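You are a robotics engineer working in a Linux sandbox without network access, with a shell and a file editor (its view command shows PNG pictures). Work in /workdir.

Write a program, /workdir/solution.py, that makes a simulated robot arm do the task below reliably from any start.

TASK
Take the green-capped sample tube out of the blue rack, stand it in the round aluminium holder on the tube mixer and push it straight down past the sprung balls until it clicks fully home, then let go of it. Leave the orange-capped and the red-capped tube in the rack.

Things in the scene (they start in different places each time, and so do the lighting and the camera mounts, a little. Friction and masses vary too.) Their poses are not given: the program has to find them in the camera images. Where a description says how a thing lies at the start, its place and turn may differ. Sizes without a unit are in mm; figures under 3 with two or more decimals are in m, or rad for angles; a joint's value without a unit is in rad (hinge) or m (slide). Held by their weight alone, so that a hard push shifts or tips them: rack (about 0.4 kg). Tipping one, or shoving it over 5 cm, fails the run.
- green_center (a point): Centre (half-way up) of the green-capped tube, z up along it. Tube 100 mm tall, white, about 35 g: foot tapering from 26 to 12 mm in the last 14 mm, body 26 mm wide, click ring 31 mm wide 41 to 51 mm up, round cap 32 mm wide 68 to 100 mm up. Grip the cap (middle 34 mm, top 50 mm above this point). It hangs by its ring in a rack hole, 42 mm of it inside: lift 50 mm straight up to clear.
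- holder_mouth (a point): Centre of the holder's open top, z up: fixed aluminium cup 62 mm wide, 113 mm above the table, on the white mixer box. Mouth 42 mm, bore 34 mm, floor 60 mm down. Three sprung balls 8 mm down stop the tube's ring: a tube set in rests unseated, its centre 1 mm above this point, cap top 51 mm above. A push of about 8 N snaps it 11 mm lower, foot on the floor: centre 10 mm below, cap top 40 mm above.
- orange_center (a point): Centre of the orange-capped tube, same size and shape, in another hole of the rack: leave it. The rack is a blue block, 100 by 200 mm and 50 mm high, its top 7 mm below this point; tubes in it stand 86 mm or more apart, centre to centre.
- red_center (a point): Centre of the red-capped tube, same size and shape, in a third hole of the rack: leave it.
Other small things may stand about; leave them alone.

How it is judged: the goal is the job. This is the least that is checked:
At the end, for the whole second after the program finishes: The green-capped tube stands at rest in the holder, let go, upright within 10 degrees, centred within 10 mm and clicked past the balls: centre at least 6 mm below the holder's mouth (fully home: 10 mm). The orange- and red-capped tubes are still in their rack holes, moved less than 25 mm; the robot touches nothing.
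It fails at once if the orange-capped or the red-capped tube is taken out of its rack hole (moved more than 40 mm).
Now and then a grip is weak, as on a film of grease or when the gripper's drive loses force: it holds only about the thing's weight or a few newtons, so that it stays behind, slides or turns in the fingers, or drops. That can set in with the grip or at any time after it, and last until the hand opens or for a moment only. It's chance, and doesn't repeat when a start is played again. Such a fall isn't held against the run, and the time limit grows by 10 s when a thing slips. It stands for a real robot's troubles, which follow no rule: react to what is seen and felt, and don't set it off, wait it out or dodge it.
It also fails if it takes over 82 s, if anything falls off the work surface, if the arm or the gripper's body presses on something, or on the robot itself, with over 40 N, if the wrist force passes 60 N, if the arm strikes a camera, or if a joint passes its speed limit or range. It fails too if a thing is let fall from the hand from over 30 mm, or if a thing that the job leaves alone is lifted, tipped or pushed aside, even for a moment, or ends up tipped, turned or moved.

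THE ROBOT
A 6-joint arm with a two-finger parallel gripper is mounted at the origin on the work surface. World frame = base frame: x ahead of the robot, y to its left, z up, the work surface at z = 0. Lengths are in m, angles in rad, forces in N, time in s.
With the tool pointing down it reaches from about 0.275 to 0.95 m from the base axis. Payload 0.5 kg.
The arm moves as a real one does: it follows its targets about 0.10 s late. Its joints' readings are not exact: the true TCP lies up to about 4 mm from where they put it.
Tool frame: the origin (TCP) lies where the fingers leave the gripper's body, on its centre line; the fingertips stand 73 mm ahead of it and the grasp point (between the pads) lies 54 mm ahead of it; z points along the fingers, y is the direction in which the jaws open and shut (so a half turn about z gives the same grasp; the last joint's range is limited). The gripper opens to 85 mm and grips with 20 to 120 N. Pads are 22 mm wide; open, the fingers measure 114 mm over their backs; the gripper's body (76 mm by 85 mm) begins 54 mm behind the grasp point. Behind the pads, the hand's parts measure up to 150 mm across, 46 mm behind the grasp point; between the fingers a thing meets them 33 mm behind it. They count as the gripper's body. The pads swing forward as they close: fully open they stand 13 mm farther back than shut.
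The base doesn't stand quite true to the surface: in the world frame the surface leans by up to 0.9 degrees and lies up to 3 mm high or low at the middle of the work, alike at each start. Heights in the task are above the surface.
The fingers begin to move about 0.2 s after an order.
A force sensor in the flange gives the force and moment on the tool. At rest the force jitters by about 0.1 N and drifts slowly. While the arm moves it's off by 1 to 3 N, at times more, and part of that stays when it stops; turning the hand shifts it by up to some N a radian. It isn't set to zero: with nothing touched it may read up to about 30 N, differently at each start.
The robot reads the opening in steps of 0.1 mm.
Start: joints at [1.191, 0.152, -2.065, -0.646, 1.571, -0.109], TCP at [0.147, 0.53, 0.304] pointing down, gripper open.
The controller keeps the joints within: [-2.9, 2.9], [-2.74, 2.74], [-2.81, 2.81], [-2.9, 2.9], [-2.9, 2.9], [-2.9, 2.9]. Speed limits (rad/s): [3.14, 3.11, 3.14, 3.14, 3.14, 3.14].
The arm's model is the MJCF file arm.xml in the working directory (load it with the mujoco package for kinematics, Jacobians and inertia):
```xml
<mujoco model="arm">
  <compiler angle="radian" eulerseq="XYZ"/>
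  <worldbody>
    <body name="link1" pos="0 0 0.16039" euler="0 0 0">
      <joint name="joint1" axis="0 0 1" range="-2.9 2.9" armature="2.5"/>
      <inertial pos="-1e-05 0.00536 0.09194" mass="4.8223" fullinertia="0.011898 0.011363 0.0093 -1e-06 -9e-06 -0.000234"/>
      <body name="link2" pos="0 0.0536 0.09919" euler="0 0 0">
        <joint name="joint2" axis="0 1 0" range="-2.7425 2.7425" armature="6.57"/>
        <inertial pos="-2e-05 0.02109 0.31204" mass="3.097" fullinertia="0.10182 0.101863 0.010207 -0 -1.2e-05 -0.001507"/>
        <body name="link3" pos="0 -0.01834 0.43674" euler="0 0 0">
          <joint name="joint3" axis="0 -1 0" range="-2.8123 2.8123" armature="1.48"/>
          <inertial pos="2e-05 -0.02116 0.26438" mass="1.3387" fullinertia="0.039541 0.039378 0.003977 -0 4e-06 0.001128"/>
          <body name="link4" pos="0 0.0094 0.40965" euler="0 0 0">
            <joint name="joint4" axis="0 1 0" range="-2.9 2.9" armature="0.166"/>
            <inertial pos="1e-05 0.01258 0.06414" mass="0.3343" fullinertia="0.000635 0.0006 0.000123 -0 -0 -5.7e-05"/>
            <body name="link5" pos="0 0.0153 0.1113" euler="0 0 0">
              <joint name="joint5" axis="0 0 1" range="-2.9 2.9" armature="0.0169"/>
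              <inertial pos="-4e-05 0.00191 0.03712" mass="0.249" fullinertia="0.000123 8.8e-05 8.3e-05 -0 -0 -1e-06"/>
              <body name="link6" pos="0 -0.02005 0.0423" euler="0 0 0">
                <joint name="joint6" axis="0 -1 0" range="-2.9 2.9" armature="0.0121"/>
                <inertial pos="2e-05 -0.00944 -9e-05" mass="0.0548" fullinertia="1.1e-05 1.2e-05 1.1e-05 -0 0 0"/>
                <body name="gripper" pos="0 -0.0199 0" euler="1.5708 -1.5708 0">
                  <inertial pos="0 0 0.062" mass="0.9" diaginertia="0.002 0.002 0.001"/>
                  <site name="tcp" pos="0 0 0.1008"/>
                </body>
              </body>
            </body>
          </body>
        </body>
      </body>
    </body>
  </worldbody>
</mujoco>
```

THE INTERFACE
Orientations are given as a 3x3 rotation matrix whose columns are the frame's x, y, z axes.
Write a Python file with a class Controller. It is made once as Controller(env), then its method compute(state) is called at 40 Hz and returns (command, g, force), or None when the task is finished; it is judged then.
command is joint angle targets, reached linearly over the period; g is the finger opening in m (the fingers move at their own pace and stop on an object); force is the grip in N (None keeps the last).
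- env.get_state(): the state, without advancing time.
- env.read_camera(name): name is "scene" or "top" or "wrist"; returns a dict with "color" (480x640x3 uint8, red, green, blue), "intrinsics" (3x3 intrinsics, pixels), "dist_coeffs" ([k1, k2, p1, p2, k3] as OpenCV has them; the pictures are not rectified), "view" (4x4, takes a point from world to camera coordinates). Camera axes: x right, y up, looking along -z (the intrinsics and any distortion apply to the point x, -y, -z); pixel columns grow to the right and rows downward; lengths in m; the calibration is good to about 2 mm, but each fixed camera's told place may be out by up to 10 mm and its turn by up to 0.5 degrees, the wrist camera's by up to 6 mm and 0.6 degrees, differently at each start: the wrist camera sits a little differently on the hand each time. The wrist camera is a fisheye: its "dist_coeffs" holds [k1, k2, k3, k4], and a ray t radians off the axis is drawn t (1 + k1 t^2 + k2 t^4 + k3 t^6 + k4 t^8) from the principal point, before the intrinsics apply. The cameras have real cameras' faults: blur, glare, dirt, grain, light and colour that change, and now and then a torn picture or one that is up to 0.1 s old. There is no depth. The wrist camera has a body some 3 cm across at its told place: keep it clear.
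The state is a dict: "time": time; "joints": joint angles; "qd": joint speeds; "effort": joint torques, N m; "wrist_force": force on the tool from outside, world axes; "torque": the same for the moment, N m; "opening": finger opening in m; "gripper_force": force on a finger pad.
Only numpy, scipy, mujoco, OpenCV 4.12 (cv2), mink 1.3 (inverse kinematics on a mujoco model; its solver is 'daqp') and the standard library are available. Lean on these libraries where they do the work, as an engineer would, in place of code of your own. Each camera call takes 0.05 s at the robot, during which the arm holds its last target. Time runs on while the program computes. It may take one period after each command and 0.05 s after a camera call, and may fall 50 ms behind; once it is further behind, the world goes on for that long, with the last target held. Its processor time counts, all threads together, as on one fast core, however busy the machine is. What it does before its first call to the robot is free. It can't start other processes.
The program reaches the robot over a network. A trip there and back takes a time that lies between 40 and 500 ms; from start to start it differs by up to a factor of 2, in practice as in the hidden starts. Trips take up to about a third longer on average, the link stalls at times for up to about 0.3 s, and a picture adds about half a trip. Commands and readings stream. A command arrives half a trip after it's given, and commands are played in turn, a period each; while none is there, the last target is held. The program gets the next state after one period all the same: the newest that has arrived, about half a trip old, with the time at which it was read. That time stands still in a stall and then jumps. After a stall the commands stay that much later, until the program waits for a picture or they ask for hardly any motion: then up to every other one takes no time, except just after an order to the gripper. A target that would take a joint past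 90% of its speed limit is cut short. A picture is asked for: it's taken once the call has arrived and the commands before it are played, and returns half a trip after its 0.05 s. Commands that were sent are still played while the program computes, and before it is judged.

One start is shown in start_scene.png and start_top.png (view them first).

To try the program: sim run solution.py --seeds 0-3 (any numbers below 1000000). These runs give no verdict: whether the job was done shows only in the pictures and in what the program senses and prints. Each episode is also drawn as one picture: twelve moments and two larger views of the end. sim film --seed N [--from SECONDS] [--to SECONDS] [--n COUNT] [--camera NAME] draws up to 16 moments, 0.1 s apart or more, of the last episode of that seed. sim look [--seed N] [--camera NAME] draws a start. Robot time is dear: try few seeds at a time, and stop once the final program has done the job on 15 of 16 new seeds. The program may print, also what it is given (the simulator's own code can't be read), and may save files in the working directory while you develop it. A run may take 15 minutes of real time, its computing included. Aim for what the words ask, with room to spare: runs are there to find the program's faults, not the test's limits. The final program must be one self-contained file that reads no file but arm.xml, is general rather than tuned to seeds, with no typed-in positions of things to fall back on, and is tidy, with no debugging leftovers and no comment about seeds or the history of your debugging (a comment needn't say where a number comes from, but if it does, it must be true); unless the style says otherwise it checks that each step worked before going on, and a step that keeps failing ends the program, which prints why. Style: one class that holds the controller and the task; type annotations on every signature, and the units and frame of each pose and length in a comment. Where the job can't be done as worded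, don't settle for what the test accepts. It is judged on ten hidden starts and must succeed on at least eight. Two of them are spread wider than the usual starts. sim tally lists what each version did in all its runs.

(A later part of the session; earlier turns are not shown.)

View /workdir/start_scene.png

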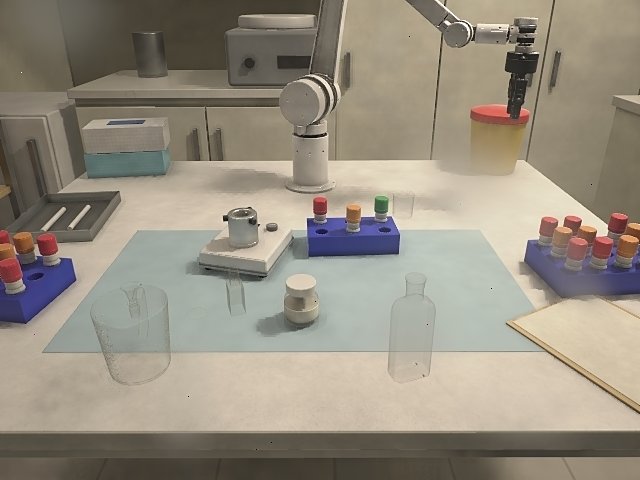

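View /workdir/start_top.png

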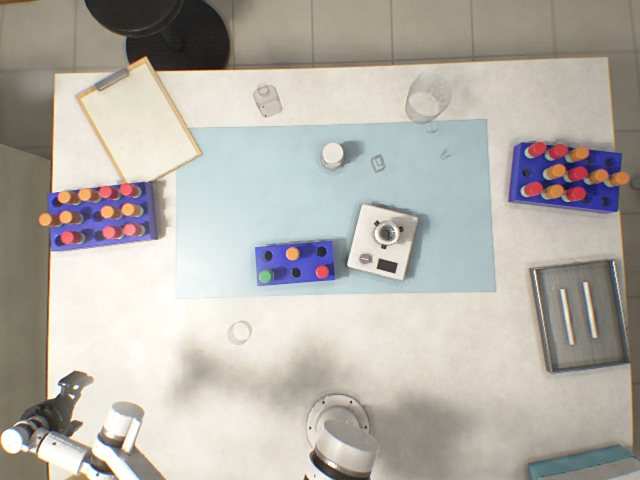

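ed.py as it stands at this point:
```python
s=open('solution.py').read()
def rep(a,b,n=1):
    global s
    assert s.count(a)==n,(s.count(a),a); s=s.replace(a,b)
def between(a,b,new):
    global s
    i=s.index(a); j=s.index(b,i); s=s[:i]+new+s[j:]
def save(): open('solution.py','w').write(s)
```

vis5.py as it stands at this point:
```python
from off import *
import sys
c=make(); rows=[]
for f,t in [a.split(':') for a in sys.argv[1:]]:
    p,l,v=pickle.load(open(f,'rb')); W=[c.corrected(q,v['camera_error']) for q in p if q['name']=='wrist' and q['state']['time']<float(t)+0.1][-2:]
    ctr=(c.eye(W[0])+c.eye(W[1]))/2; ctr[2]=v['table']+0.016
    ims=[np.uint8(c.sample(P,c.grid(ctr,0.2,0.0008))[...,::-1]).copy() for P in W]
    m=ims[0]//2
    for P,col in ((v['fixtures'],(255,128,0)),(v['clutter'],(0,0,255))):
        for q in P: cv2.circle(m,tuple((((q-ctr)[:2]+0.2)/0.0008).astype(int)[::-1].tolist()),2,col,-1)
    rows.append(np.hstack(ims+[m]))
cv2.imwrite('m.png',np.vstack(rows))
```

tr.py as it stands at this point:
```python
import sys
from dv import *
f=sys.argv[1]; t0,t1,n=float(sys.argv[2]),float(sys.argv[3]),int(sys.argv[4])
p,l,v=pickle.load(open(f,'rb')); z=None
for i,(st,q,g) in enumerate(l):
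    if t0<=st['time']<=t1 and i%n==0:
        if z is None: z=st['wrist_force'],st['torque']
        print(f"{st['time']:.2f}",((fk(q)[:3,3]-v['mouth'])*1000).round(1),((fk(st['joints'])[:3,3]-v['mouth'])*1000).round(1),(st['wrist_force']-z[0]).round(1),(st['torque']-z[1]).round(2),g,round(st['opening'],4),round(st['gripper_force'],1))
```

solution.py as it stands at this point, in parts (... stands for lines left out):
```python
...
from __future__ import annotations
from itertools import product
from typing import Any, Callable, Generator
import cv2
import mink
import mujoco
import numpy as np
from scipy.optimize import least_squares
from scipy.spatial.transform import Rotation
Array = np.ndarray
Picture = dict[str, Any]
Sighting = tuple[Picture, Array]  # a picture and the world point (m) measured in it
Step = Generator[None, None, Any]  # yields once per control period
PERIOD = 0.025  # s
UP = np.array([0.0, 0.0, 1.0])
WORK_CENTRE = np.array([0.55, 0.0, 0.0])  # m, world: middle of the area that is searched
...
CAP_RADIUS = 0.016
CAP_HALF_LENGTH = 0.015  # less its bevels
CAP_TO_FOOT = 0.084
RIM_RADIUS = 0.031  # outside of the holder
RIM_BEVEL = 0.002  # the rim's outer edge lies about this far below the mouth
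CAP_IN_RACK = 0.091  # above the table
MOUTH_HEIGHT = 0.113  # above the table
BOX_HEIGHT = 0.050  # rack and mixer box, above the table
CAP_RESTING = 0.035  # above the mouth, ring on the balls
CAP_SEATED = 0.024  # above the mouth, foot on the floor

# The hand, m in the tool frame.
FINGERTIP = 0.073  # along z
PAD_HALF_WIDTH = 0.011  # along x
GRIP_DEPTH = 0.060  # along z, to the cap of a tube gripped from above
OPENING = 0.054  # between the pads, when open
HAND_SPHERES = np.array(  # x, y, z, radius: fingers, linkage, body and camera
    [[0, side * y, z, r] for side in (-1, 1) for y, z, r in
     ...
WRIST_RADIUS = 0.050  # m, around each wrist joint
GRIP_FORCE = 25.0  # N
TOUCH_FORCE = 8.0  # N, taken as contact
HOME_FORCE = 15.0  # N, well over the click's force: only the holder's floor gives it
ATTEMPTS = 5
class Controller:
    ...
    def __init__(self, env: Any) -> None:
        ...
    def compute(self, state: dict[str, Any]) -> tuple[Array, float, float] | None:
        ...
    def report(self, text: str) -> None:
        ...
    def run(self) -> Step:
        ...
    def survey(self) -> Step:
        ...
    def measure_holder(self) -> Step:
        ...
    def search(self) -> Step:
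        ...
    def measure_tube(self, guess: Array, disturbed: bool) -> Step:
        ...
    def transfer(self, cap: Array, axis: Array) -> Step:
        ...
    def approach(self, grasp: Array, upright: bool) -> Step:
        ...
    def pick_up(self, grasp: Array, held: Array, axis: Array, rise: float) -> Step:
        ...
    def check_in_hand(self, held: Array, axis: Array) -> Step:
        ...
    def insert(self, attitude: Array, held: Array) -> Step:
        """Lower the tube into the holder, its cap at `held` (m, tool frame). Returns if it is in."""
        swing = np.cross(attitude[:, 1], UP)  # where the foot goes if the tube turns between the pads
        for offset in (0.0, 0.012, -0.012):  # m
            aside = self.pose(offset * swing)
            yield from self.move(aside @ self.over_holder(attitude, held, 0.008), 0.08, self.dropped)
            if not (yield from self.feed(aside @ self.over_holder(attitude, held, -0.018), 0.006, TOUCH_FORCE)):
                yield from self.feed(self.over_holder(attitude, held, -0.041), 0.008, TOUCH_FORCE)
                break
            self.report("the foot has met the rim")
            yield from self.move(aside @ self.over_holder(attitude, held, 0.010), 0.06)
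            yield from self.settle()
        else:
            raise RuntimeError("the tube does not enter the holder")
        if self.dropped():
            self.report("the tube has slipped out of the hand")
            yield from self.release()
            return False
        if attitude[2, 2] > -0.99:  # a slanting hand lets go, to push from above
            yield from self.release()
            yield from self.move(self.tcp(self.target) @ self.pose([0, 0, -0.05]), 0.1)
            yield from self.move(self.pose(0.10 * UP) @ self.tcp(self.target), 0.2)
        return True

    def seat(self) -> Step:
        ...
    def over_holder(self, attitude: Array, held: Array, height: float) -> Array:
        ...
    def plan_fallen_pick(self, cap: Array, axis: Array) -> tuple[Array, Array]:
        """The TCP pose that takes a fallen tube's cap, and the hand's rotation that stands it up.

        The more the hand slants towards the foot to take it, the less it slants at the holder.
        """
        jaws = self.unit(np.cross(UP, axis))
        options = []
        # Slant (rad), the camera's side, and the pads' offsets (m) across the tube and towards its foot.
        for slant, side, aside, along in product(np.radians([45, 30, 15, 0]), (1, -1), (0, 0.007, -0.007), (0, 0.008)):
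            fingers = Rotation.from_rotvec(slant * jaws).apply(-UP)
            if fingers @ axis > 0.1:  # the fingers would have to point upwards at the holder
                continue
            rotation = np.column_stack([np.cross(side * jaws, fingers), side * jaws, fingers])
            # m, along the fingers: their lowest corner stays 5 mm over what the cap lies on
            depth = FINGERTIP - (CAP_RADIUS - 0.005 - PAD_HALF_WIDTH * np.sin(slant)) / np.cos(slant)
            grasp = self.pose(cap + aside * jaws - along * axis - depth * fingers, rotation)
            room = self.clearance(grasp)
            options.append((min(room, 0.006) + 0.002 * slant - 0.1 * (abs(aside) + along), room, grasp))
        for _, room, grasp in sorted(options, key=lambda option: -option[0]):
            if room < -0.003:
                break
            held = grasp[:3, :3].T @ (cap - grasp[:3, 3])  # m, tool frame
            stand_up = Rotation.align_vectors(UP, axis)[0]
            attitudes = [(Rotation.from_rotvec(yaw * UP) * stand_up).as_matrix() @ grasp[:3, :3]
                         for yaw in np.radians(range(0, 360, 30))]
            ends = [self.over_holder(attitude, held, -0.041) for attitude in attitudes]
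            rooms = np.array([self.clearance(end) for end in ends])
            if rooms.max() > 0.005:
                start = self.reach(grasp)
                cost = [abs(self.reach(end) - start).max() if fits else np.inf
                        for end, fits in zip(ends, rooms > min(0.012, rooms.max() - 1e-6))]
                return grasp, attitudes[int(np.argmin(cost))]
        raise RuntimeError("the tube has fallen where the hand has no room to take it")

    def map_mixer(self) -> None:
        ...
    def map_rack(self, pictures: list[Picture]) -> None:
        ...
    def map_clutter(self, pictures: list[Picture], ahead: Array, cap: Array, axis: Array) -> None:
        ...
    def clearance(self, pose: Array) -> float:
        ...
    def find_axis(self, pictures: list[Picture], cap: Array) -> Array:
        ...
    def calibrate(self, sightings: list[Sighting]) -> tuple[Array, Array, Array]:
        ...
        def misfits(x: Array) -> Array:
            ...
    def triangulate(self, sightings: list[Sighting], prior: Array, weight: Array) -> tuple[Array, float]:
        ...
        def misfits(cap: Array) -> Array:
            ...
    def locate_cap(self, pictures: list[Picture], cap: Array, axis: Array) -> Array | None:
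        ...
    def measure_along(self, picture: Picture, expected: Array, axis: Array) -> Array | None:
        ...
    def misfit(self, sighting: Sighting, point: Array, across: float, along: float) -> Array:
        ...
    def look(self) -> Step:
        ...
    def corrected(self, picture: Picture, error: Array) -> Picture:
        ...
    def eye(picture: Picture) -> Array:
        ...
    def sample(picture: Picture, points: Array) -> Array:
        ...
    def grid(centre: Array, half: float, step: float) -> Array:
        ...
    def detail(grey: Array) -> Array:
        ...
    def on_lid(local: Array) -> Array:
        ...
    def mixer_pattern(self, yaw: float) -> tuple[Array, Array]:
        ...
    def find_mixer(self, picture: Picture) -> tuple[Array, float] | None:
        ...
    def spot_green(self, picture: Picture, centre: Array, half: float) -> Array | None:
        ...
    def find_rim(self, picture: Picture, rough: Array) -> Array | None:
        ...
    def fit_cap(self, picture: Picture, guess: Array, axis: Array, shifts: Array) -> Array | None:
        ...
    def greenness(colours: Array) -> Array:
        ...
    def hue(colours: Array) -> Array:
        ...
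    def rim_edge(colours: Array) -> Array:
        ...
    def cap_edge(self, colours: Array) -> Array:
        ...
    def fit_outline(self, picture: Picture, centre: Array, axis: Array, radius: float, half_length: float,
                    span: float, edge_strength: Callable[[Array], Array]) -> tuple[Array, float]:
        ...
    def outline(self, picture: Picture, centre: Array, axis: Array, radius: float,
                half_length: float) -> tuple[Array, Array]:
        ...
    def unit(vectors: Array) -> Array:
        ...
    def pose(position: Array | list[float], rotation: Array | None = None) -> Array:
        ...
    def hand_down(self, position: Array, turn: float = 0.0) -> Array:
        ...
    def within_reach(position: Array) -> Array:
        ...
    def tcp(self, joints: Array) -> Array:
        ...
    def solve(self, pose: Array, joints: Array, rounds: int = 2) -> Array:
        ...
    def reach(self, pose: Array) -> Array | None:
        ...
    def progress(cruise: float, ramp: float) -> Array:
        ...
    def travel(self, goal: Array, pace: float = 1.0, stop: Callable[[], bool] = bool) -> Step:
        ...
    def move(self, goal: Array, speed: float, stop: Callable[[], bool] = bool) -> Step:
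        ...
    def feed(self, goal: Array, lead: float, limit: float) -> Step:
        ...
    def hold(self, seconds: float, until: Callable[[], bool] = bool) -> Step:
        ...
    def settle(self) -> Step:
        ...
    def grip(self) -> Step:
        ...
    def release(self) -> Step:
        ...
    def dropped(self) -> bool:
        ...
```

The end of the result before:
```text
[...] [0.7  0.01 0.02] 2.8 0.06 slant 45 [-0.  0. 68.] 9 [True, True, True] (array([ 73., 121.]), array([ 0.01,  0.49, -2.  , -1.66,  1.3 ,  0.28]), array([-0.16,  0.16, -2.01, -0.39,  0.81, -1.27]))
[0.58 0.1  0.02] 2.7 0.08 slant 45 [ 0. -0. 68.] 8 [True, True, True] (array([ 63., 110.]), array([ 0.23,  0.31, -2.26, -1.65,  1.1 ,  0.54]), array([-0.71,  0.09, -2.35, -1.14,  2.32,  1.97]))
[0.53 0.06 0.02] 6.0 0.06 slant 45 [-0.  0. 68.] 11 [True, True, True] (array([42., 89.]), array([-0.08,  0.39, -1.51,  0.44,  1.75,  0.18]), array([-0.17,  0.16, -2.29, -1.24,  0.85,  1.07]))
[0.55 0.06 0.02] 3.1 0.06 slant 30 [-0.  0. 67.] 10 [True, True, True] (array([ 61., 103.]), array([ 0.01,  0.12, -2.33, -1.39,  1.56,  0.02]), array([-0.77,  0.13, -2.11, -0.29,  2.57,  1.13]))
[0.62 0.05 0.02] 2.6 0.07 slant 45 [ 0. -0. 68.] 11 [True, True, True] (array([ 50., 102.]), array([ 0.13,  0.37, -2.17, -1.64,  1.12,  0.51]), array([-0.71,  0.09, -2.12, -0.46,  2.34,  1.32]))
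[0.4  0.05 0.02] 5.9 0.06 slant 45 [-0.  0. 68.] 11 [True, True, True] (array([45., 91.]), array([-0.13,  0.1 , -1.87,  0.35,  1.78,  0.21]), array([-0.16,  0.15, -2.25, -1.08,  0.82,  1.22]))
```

```bash
cd /workdir; python - <<'E'
from ed import *
between("            ends = [self.over_holder","        raise RuntimeError(\"the tube has fallen",'''            ends = [self.over_holder(attitude, held, -ENTRY_DEPTH) for attitude in attitudes]
            ends = [end for end in ends if self.clearance(end) > 0.008]
            if ends:  # little joint motion, and the hand on the base's side of the holder
                start = self.reach(grasp)
                end = min(ends, key=lambda end: abs(self.reach(end) - start).max() + 15 * np.linalg.norm(end[:2, 3]))
                return grasp, end[:3, :3]
''')
rep("self.over_holder(attitude, held, -0.041)","self.over_holder(attitude, held, -ENTRY_DEPTH)")
rep("CAP_SEATED = 0.024  # above the mouth, foot on the floor\n","CAP_SEATED = 0.024  # above the mouth, foot on the floor\nENTRY_DEPTH = 0.042  # of the foot below the mouth, just before the ring meets the balls\n")
save()
E
python off6.py | head -4; cat solution.py wrap.txt drop.txt > devdrop.py; sim run devdrop.py --seeds 49-52
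```

```text
0.12 slant 45 [-0. -0. 68.] 13 [True, True, True] (array([32., 88.]), array([-0.41,  0.59, -1.31,  0.12,  2.24, -2.24]), array([-0.28,  0.35, -2.21, -1.66,  1.12, -2.63]))
0.08 slant 15 [ 0. -0. 65.] 8 [True, True, True] (array([56., 98.]), array([-0.23,  0.12, -1.95, -0.34,  1.78, -2.21]), array([-0.05,  0.7 , -2.18, -2.31,  0.51, -2.64]))
0.07 slant 0 [-8.  0. 62.] 6 [True, True, True] (array([74., 52.]), array([-0.35,  0.08, -2.05, -0.55,  1.57, -2.6 ]), array([-0.23,  0.83, -1.06,  1.25,  0.66, -0.  ]))
0.08 slant 15 [-0. -0. 65.] 9 [True, True, True] (array([39., 94.]), array([-0.3 ,  0.14, -1.96, -0.43,  1.82, -1.91]), array([-0.06,  0.43, -2.28, -1.46,  0.28, -1.9 ]))
seed 49: ran (37.02 s, 0.59 s of it while the program computed)
  peaks (forces smoothed over 0.04 s; joint_speed as a share of its limit): {'wrist_N': 1.87, 'joint_speed': 0.61}
  printed:
    [ 8.6 s] holder at [ 548.7 -230.1  112.9] mm
    [12.6 s] cap at [470.4  82.4  93.1] mm, axis [0. 0. 1.]
    [18.2 s] the tube has slid 21 mm: setting it down to grip it again
    forced drop at 0.36
    [29.2 s] the tube has slipped out of the hand
    [35.3 s] cap at [ 494.9 -140.    16.8] mm, axis [ 0.23 -0.97  0.  ]
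    [35.3 s] giving up: the tube has fallen where the hand has no room to take it
    d/r_761247_5440.pkl
seed 50: ran (61.68 s, 0.57 s of it while the program computed)
  peaks (forces smoothed over 0.04 s; joint_speed as a share of its limit): {'wrist_N': 24.97, 'joint_speed': 0.61}
  printed:
    [ 8.7 s] holder at [ 506.8 -166.9  113.1] mm
    [12.8 s] cap at [527.1 208.6  92.4] mm, axis [0. 0. 1.]
    forced drop at 0.32
    [20.0 s] the tube has slipped out of the hand
    [26.1 s] cap at [556.1 -58.4  17.9] mm, axis [ 0.26 -0.97  0.  ]
    [58.6 s] pushed: floor felt, cap +1.3 mm from home
    [60.1 s] done: the tube is home and let go
    d/r_697887_4960.pkl
seed 51: ran (74.3 s, 0.88 s of it while the program computed)
  peaks (forces smoothed over 0.04 s; joint_speed as a share of its limit): {'wrist_N': 21.73, 'joint_speed': 0.61}
  printed:
    [ 7.3 s] holder at [557.6 161.1 111.6] mm
    [10.9 s] cap at [ 583.8 -251.2   87.6] mm, axis [0. 0. 1.]
    forced drop at 0.18
    [17.6 s] the tube has slipped out of the hand
    [23.0 s] cap at [614.2  30.8  13.3] mm, axis [-0.  1.  0.]
    [31.1 s] the tube has slipped out of the hand
    [38.0 s] cap at [617.   31.9  14.6] mm, axis [0.03 1.   0.  ]
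    [66.5 s] pushed: floor not felt, cap +11.8 mm from home
    [71.5 s] pushed: floor felt, cap +1.9 mm from home
    [72.8 s] done: the tube is home and let go
    d/r_124211_5530.pkl
seed 52: ran (27.1 s, 0.62 s of it while the program computed)
  peaks (forces smoothed over 0.04 s; joint_speed as a share of its limit): {'wrist_N': 1.88, 'joint_speed': 0.6}
  printed:
    [ 7.4 s] holder at [528.2 187.5 111.8] mm
    [11.3 s] cap at [ 533.8 -255.    88.4] mm, axis [0. 0. 1.]
    forced drop at 0.84
    [19.7 s] the tube has slipped out of the hand
    [25.4 s] cap at [584.  444.6  17.8] mm, axis [ 0.98 -0.21 -0.  ]
    [25.4 s] giving up: the tube has fallen where the hand has no room to take it
    d/r_77808_5260.pkl
seed 49 drawn, picture: /workdir/pics/film_24_49.png
seed 50 drawn, picture: /workdir/pics/film_24_50.png
seed 51 drawn, picture: /workdir/pics/film_24_51.png
seed 52 drawn, picture: /workdir/pics/film_24_52.png
4 run
```

```bash
cd /workdir; python vis5.py d/r_761247_5440.pkl:35.3 d/r_77808_5260.pkl:25.4 d/r_124211_5530.pkl:23.0;  python tr.py d/r_124211_5530.pkl 29 32 6 | cut -c1-150; python tr.py d/r_124211_5530.pkl 61 67 10 | cut -c1-150; sim film --seed 52 --from 18.6 --to 21 --n 12 --camera top
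```

View /workdir/m.png

```text
29.07 [  56.6 -113.6  -28.4] [  56.4 -113.6  -22.4] [0. 0. 0.] [0. 0. 0.] 0.054 0.0539 0.0
29.23 [  56.6 -113.6  -31.5] [  56.5 -113.5  -25.7] [-0.2 -0.8  0.7] [0.   0.01 0.01] 0.054 0.0539 0.0
29.36 [  56.6 -113.6  -34.3] [  56.6 -113.5  -28. ] [ 0.4 -0.9  0.7] [0.01 0.   0.01] 0.054 0.0539 0.0
29.52 [  56.6 -113.6  -35.9] [  56.6 -113.6  -31.2] [ 0.4 -0.2  1. ] [-0.    0.02  0.  ] 0.054 0.0539 0.0
29.67 [  56.6 -113.6  -35.9] [  56.6 -113.6  -34.2] [ 0.5 -0.3  0.8] [-0.01  0.03  0.01] 0.054 0.0539 0.0
29.82 [  56.6 -113.6  -35.9] [  56.5 -113.5  -36.2] [-0.  -0.6  0.3] [0.01 0.01 0.  ] 0.0 0.0539 0.0
29.98 [  56.6 -113.6  -35.9] [  56.5 -113.5  -36.2] [ 0.4 -0.7  0.7] [0.01 0.   0.01] 0.0 0.0539 0.0
30.12 [  56.6 -113.6  -35.9] [  56.5 -113.6  -36.2] [ 0.1 -0.6  0.6] [0.01 0.01 0.  ] 0.0 0.0539 0.0
30.27 [  56.6 -113.6  -35.9] [  56.5 -113.5  -36.2] [-0.2 -0.6  0.9] [ 0.01  0.05 -0.01] 0.0 0.032 0.1
30.42 [  56.6 -113.6  -34.6] [  56.7 -113.5  -36.1] [-0.3 -0.8  1.2] [-0.03  0.03 -0.  ] 0.0 0.0307 24.7
30.57 [  56.6 -113.6  -27.1] [  56.7 -113.6  -36.1] [-0.1 -0.6  0.4] [ 0.02  0.   -0.  ] 0.0 0.0313 9.6
30.72 [  56.6 -113.6  -18.3] [  56.7 -113.6  -36.1] [-0.  -0.3  0.2] [ 0.02 -0.02  0.  ] 0.0 0.0316 1.4
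30.87 [  56.6 -113.6   -9.4] [  57.1 -113.5  -30.2] [-0.4  0.2 -0.1] [0.01 0.01 0.  ] 0.0 0.0316 1.2
31.02 [  56.6 -113.6   -0.6] [  58.7 -113.5  -18.1] [-0.7  0.2  1.1] [-0.06  0.08 -0.02] 0.0 0.0276 2.0
31.17 [  56.6 -113.6    2.3] [  58.5 -113.5   -8.8] [0.5 0.1 0.6] [-0.01  0.02  0.  ] 0.054 0.0093 0.1
31.32 [  56.6 -113.6    2.3] [  57.1 -113.5   -1.2] [ 0.  -0.3  0.4] [ 0.01  0.01 -0.  ] 0.054 0.0 0.0
31.47 [  56.6 -113.6    2.3] [  57.3 -113.5    3.5] [ 0.2 -0.2  0.4] [-0. -0.  0.] 0.054 0.0 0.0
31.62 [  56.6 -113.6    2.3] [  56.9 -113.5    3.1] [ 0.1 -0.1  0.5] [-0.01 -0.01 -0.  ] 0.054 0.0171 0.0
31.77 [  56.6 -113.6    2.3] [  56.8 -113.5    3.1] [-0.1  0.1  0.2] [-0.01 -0.01 -0.01] 0.054 0.0394 0.0
31.92 [  56.6 -113.6    3.6] [  56.8 -113.5    3.1] [ 0.  -0.2  0.2] [-0.01 -0.01 -0.  ] 0.054 0.0539 0.0
61.15 [ -0.  -0. 119.] [  1.1  -0.1 147. ] [0. 0. 0.] [0. 0. 0.] 0.054 0.0539 0.0
61.40 [-0.  -0.  99.4] [  0.3   0.  124.4] [-1.8 -0.2  0.6] [ 0.01 -0.04 -0.01] 0.054 0.0539 0.0
61.65 [ 0.  0. 95.] [  0.1   0.  104.2] [-1.7 -0.2  0.6] [-0.02 -0.02  0.01] 0.054 0.0539 0.0
61.90 [ 0.  0. 95.] [-0.2 -0.  94.3] [-1.4  0.   1.2] [-0.   -0.04 -0.  ] 0.0 0.0539 0.0
62.15 [ 0.  0. 95.] [-0.1 -0.  94.4] [-1.7  0.1  0.8] [-0.   -0.04 -0.  ] 0.0 0.0539 0.0
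62.41 [-0.  -0.  92.9] [-0.1 -0.1 94.4] [-1.5 -0.4  1.5] [-0.12 -0.06 -0.  ] 0.0 0.0309 24.7
62.65 [-0.  -0.  90.7] [ 0.1 -0.1 94.6] [-2.  -0.7  0.6] [-0.11 -0.02 -0.  ] 0.0 0.0312 15.6
62.91 [-0.  -0.  89.6] [ 0.6 -0.  92.4] [-1.7  0.3  1.6] [-0.09 -0.05  0.02] 0.0 0.0312 14.0
63.16 [-0.  -0.  87.5] [ 0.2 -0.  90.7] [-1.5 -0.5  1.7] [-0.14 -0.06  0.02] 0.0 0.0312 14.0
63.40 [-0.  -0.  84.9] [-0.  -0.1 87.8] [-1.2 -0.8  1.8] [-0.17 -0.08  0.01] 0.0 0.0313 14.0
63.65 [-0.  -0.  82.7] [ 0.  -0.1 85.7] [-1.3 -0.8  2.3] [-0.18 -0.08  0.01] 0.0 0.0313 14.0
63.90 [-0.  -0.  80.1] [-0.  -0.1 83.2] [-0.8 -0.9  1.7] [-0.17 -0.07  0.  ] 0.0 0.0313 13.6
64.15 [-0.  -0.  77.7] [ 0.  -0.1 80.7] [-1.4 -1.2  1.8] [-0.22 -0.1   0.  ] 0.0 0.0313 13.1
64.40 [ 0.  0. 76.] [-0.  -0.  78.3] [-1.  -0.9  1.7] [-0.24 -0.11 -0.  ] 0.0 0.0313 12.5
64.64 [ 0. -0. 76.] [-0. -0. 76.] [-0.9 -1.1  2.2] [-0.24 -0.09  0.01] 0.054 0.0312 13.8
64.90 [ 0. -0. 76.] [-0.1  0.2 75.8] [-1.4  0.3  1. ] [0.04 0.   0.  ] 0.054 0.0336 0.0
65.16 [-0.  -0.  77.3] [-0.4  0.2 75.6] [-1.4 -0.1  0.5] [-0.   -0.01  0.  ] 0.054 0.0539 0.0
65.41 [-0.  -0.  90.5] [-0.4  0.2 75.6] [-1.2 -0.   0.9] [-0.   -0.02  0.  ] 0.054 0.0539 0.0
65.65 [-0. -0. 95.] [-2.5 -0.2 82.2] [-1.7  0.1  0.2] [-0.02  0.02  0.  ] 0.054 0.0539 0.0
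65.91 [-0. -0. 95.] [-0.3  0.2 95.1] [-1.5  0.3 -0.1] [-0.02 -0.    0.01] 0.054 0.0539 0.0
66.15 [-0. -0. 95.] [-0.4  0.1 94.9] [-1.4  0.1  0.1] [ 0.  0. -0.] 0.0 0.0539 0.0
66.74 [-0. -0. 95.] [ 0.   0.1 95.3] [-1.5  0.2 -0.2] [-0.   -0.01  0.  ] 0.0 0.0539 0.0
66.99 [-0. -0. 95.] [-0.   0.1 95.3] [-1.5 -0.1  0. ] [-0.  0.  0.] 0.0 0.0383 0.0
picture: /workdir/pics/part_2_52.png
```

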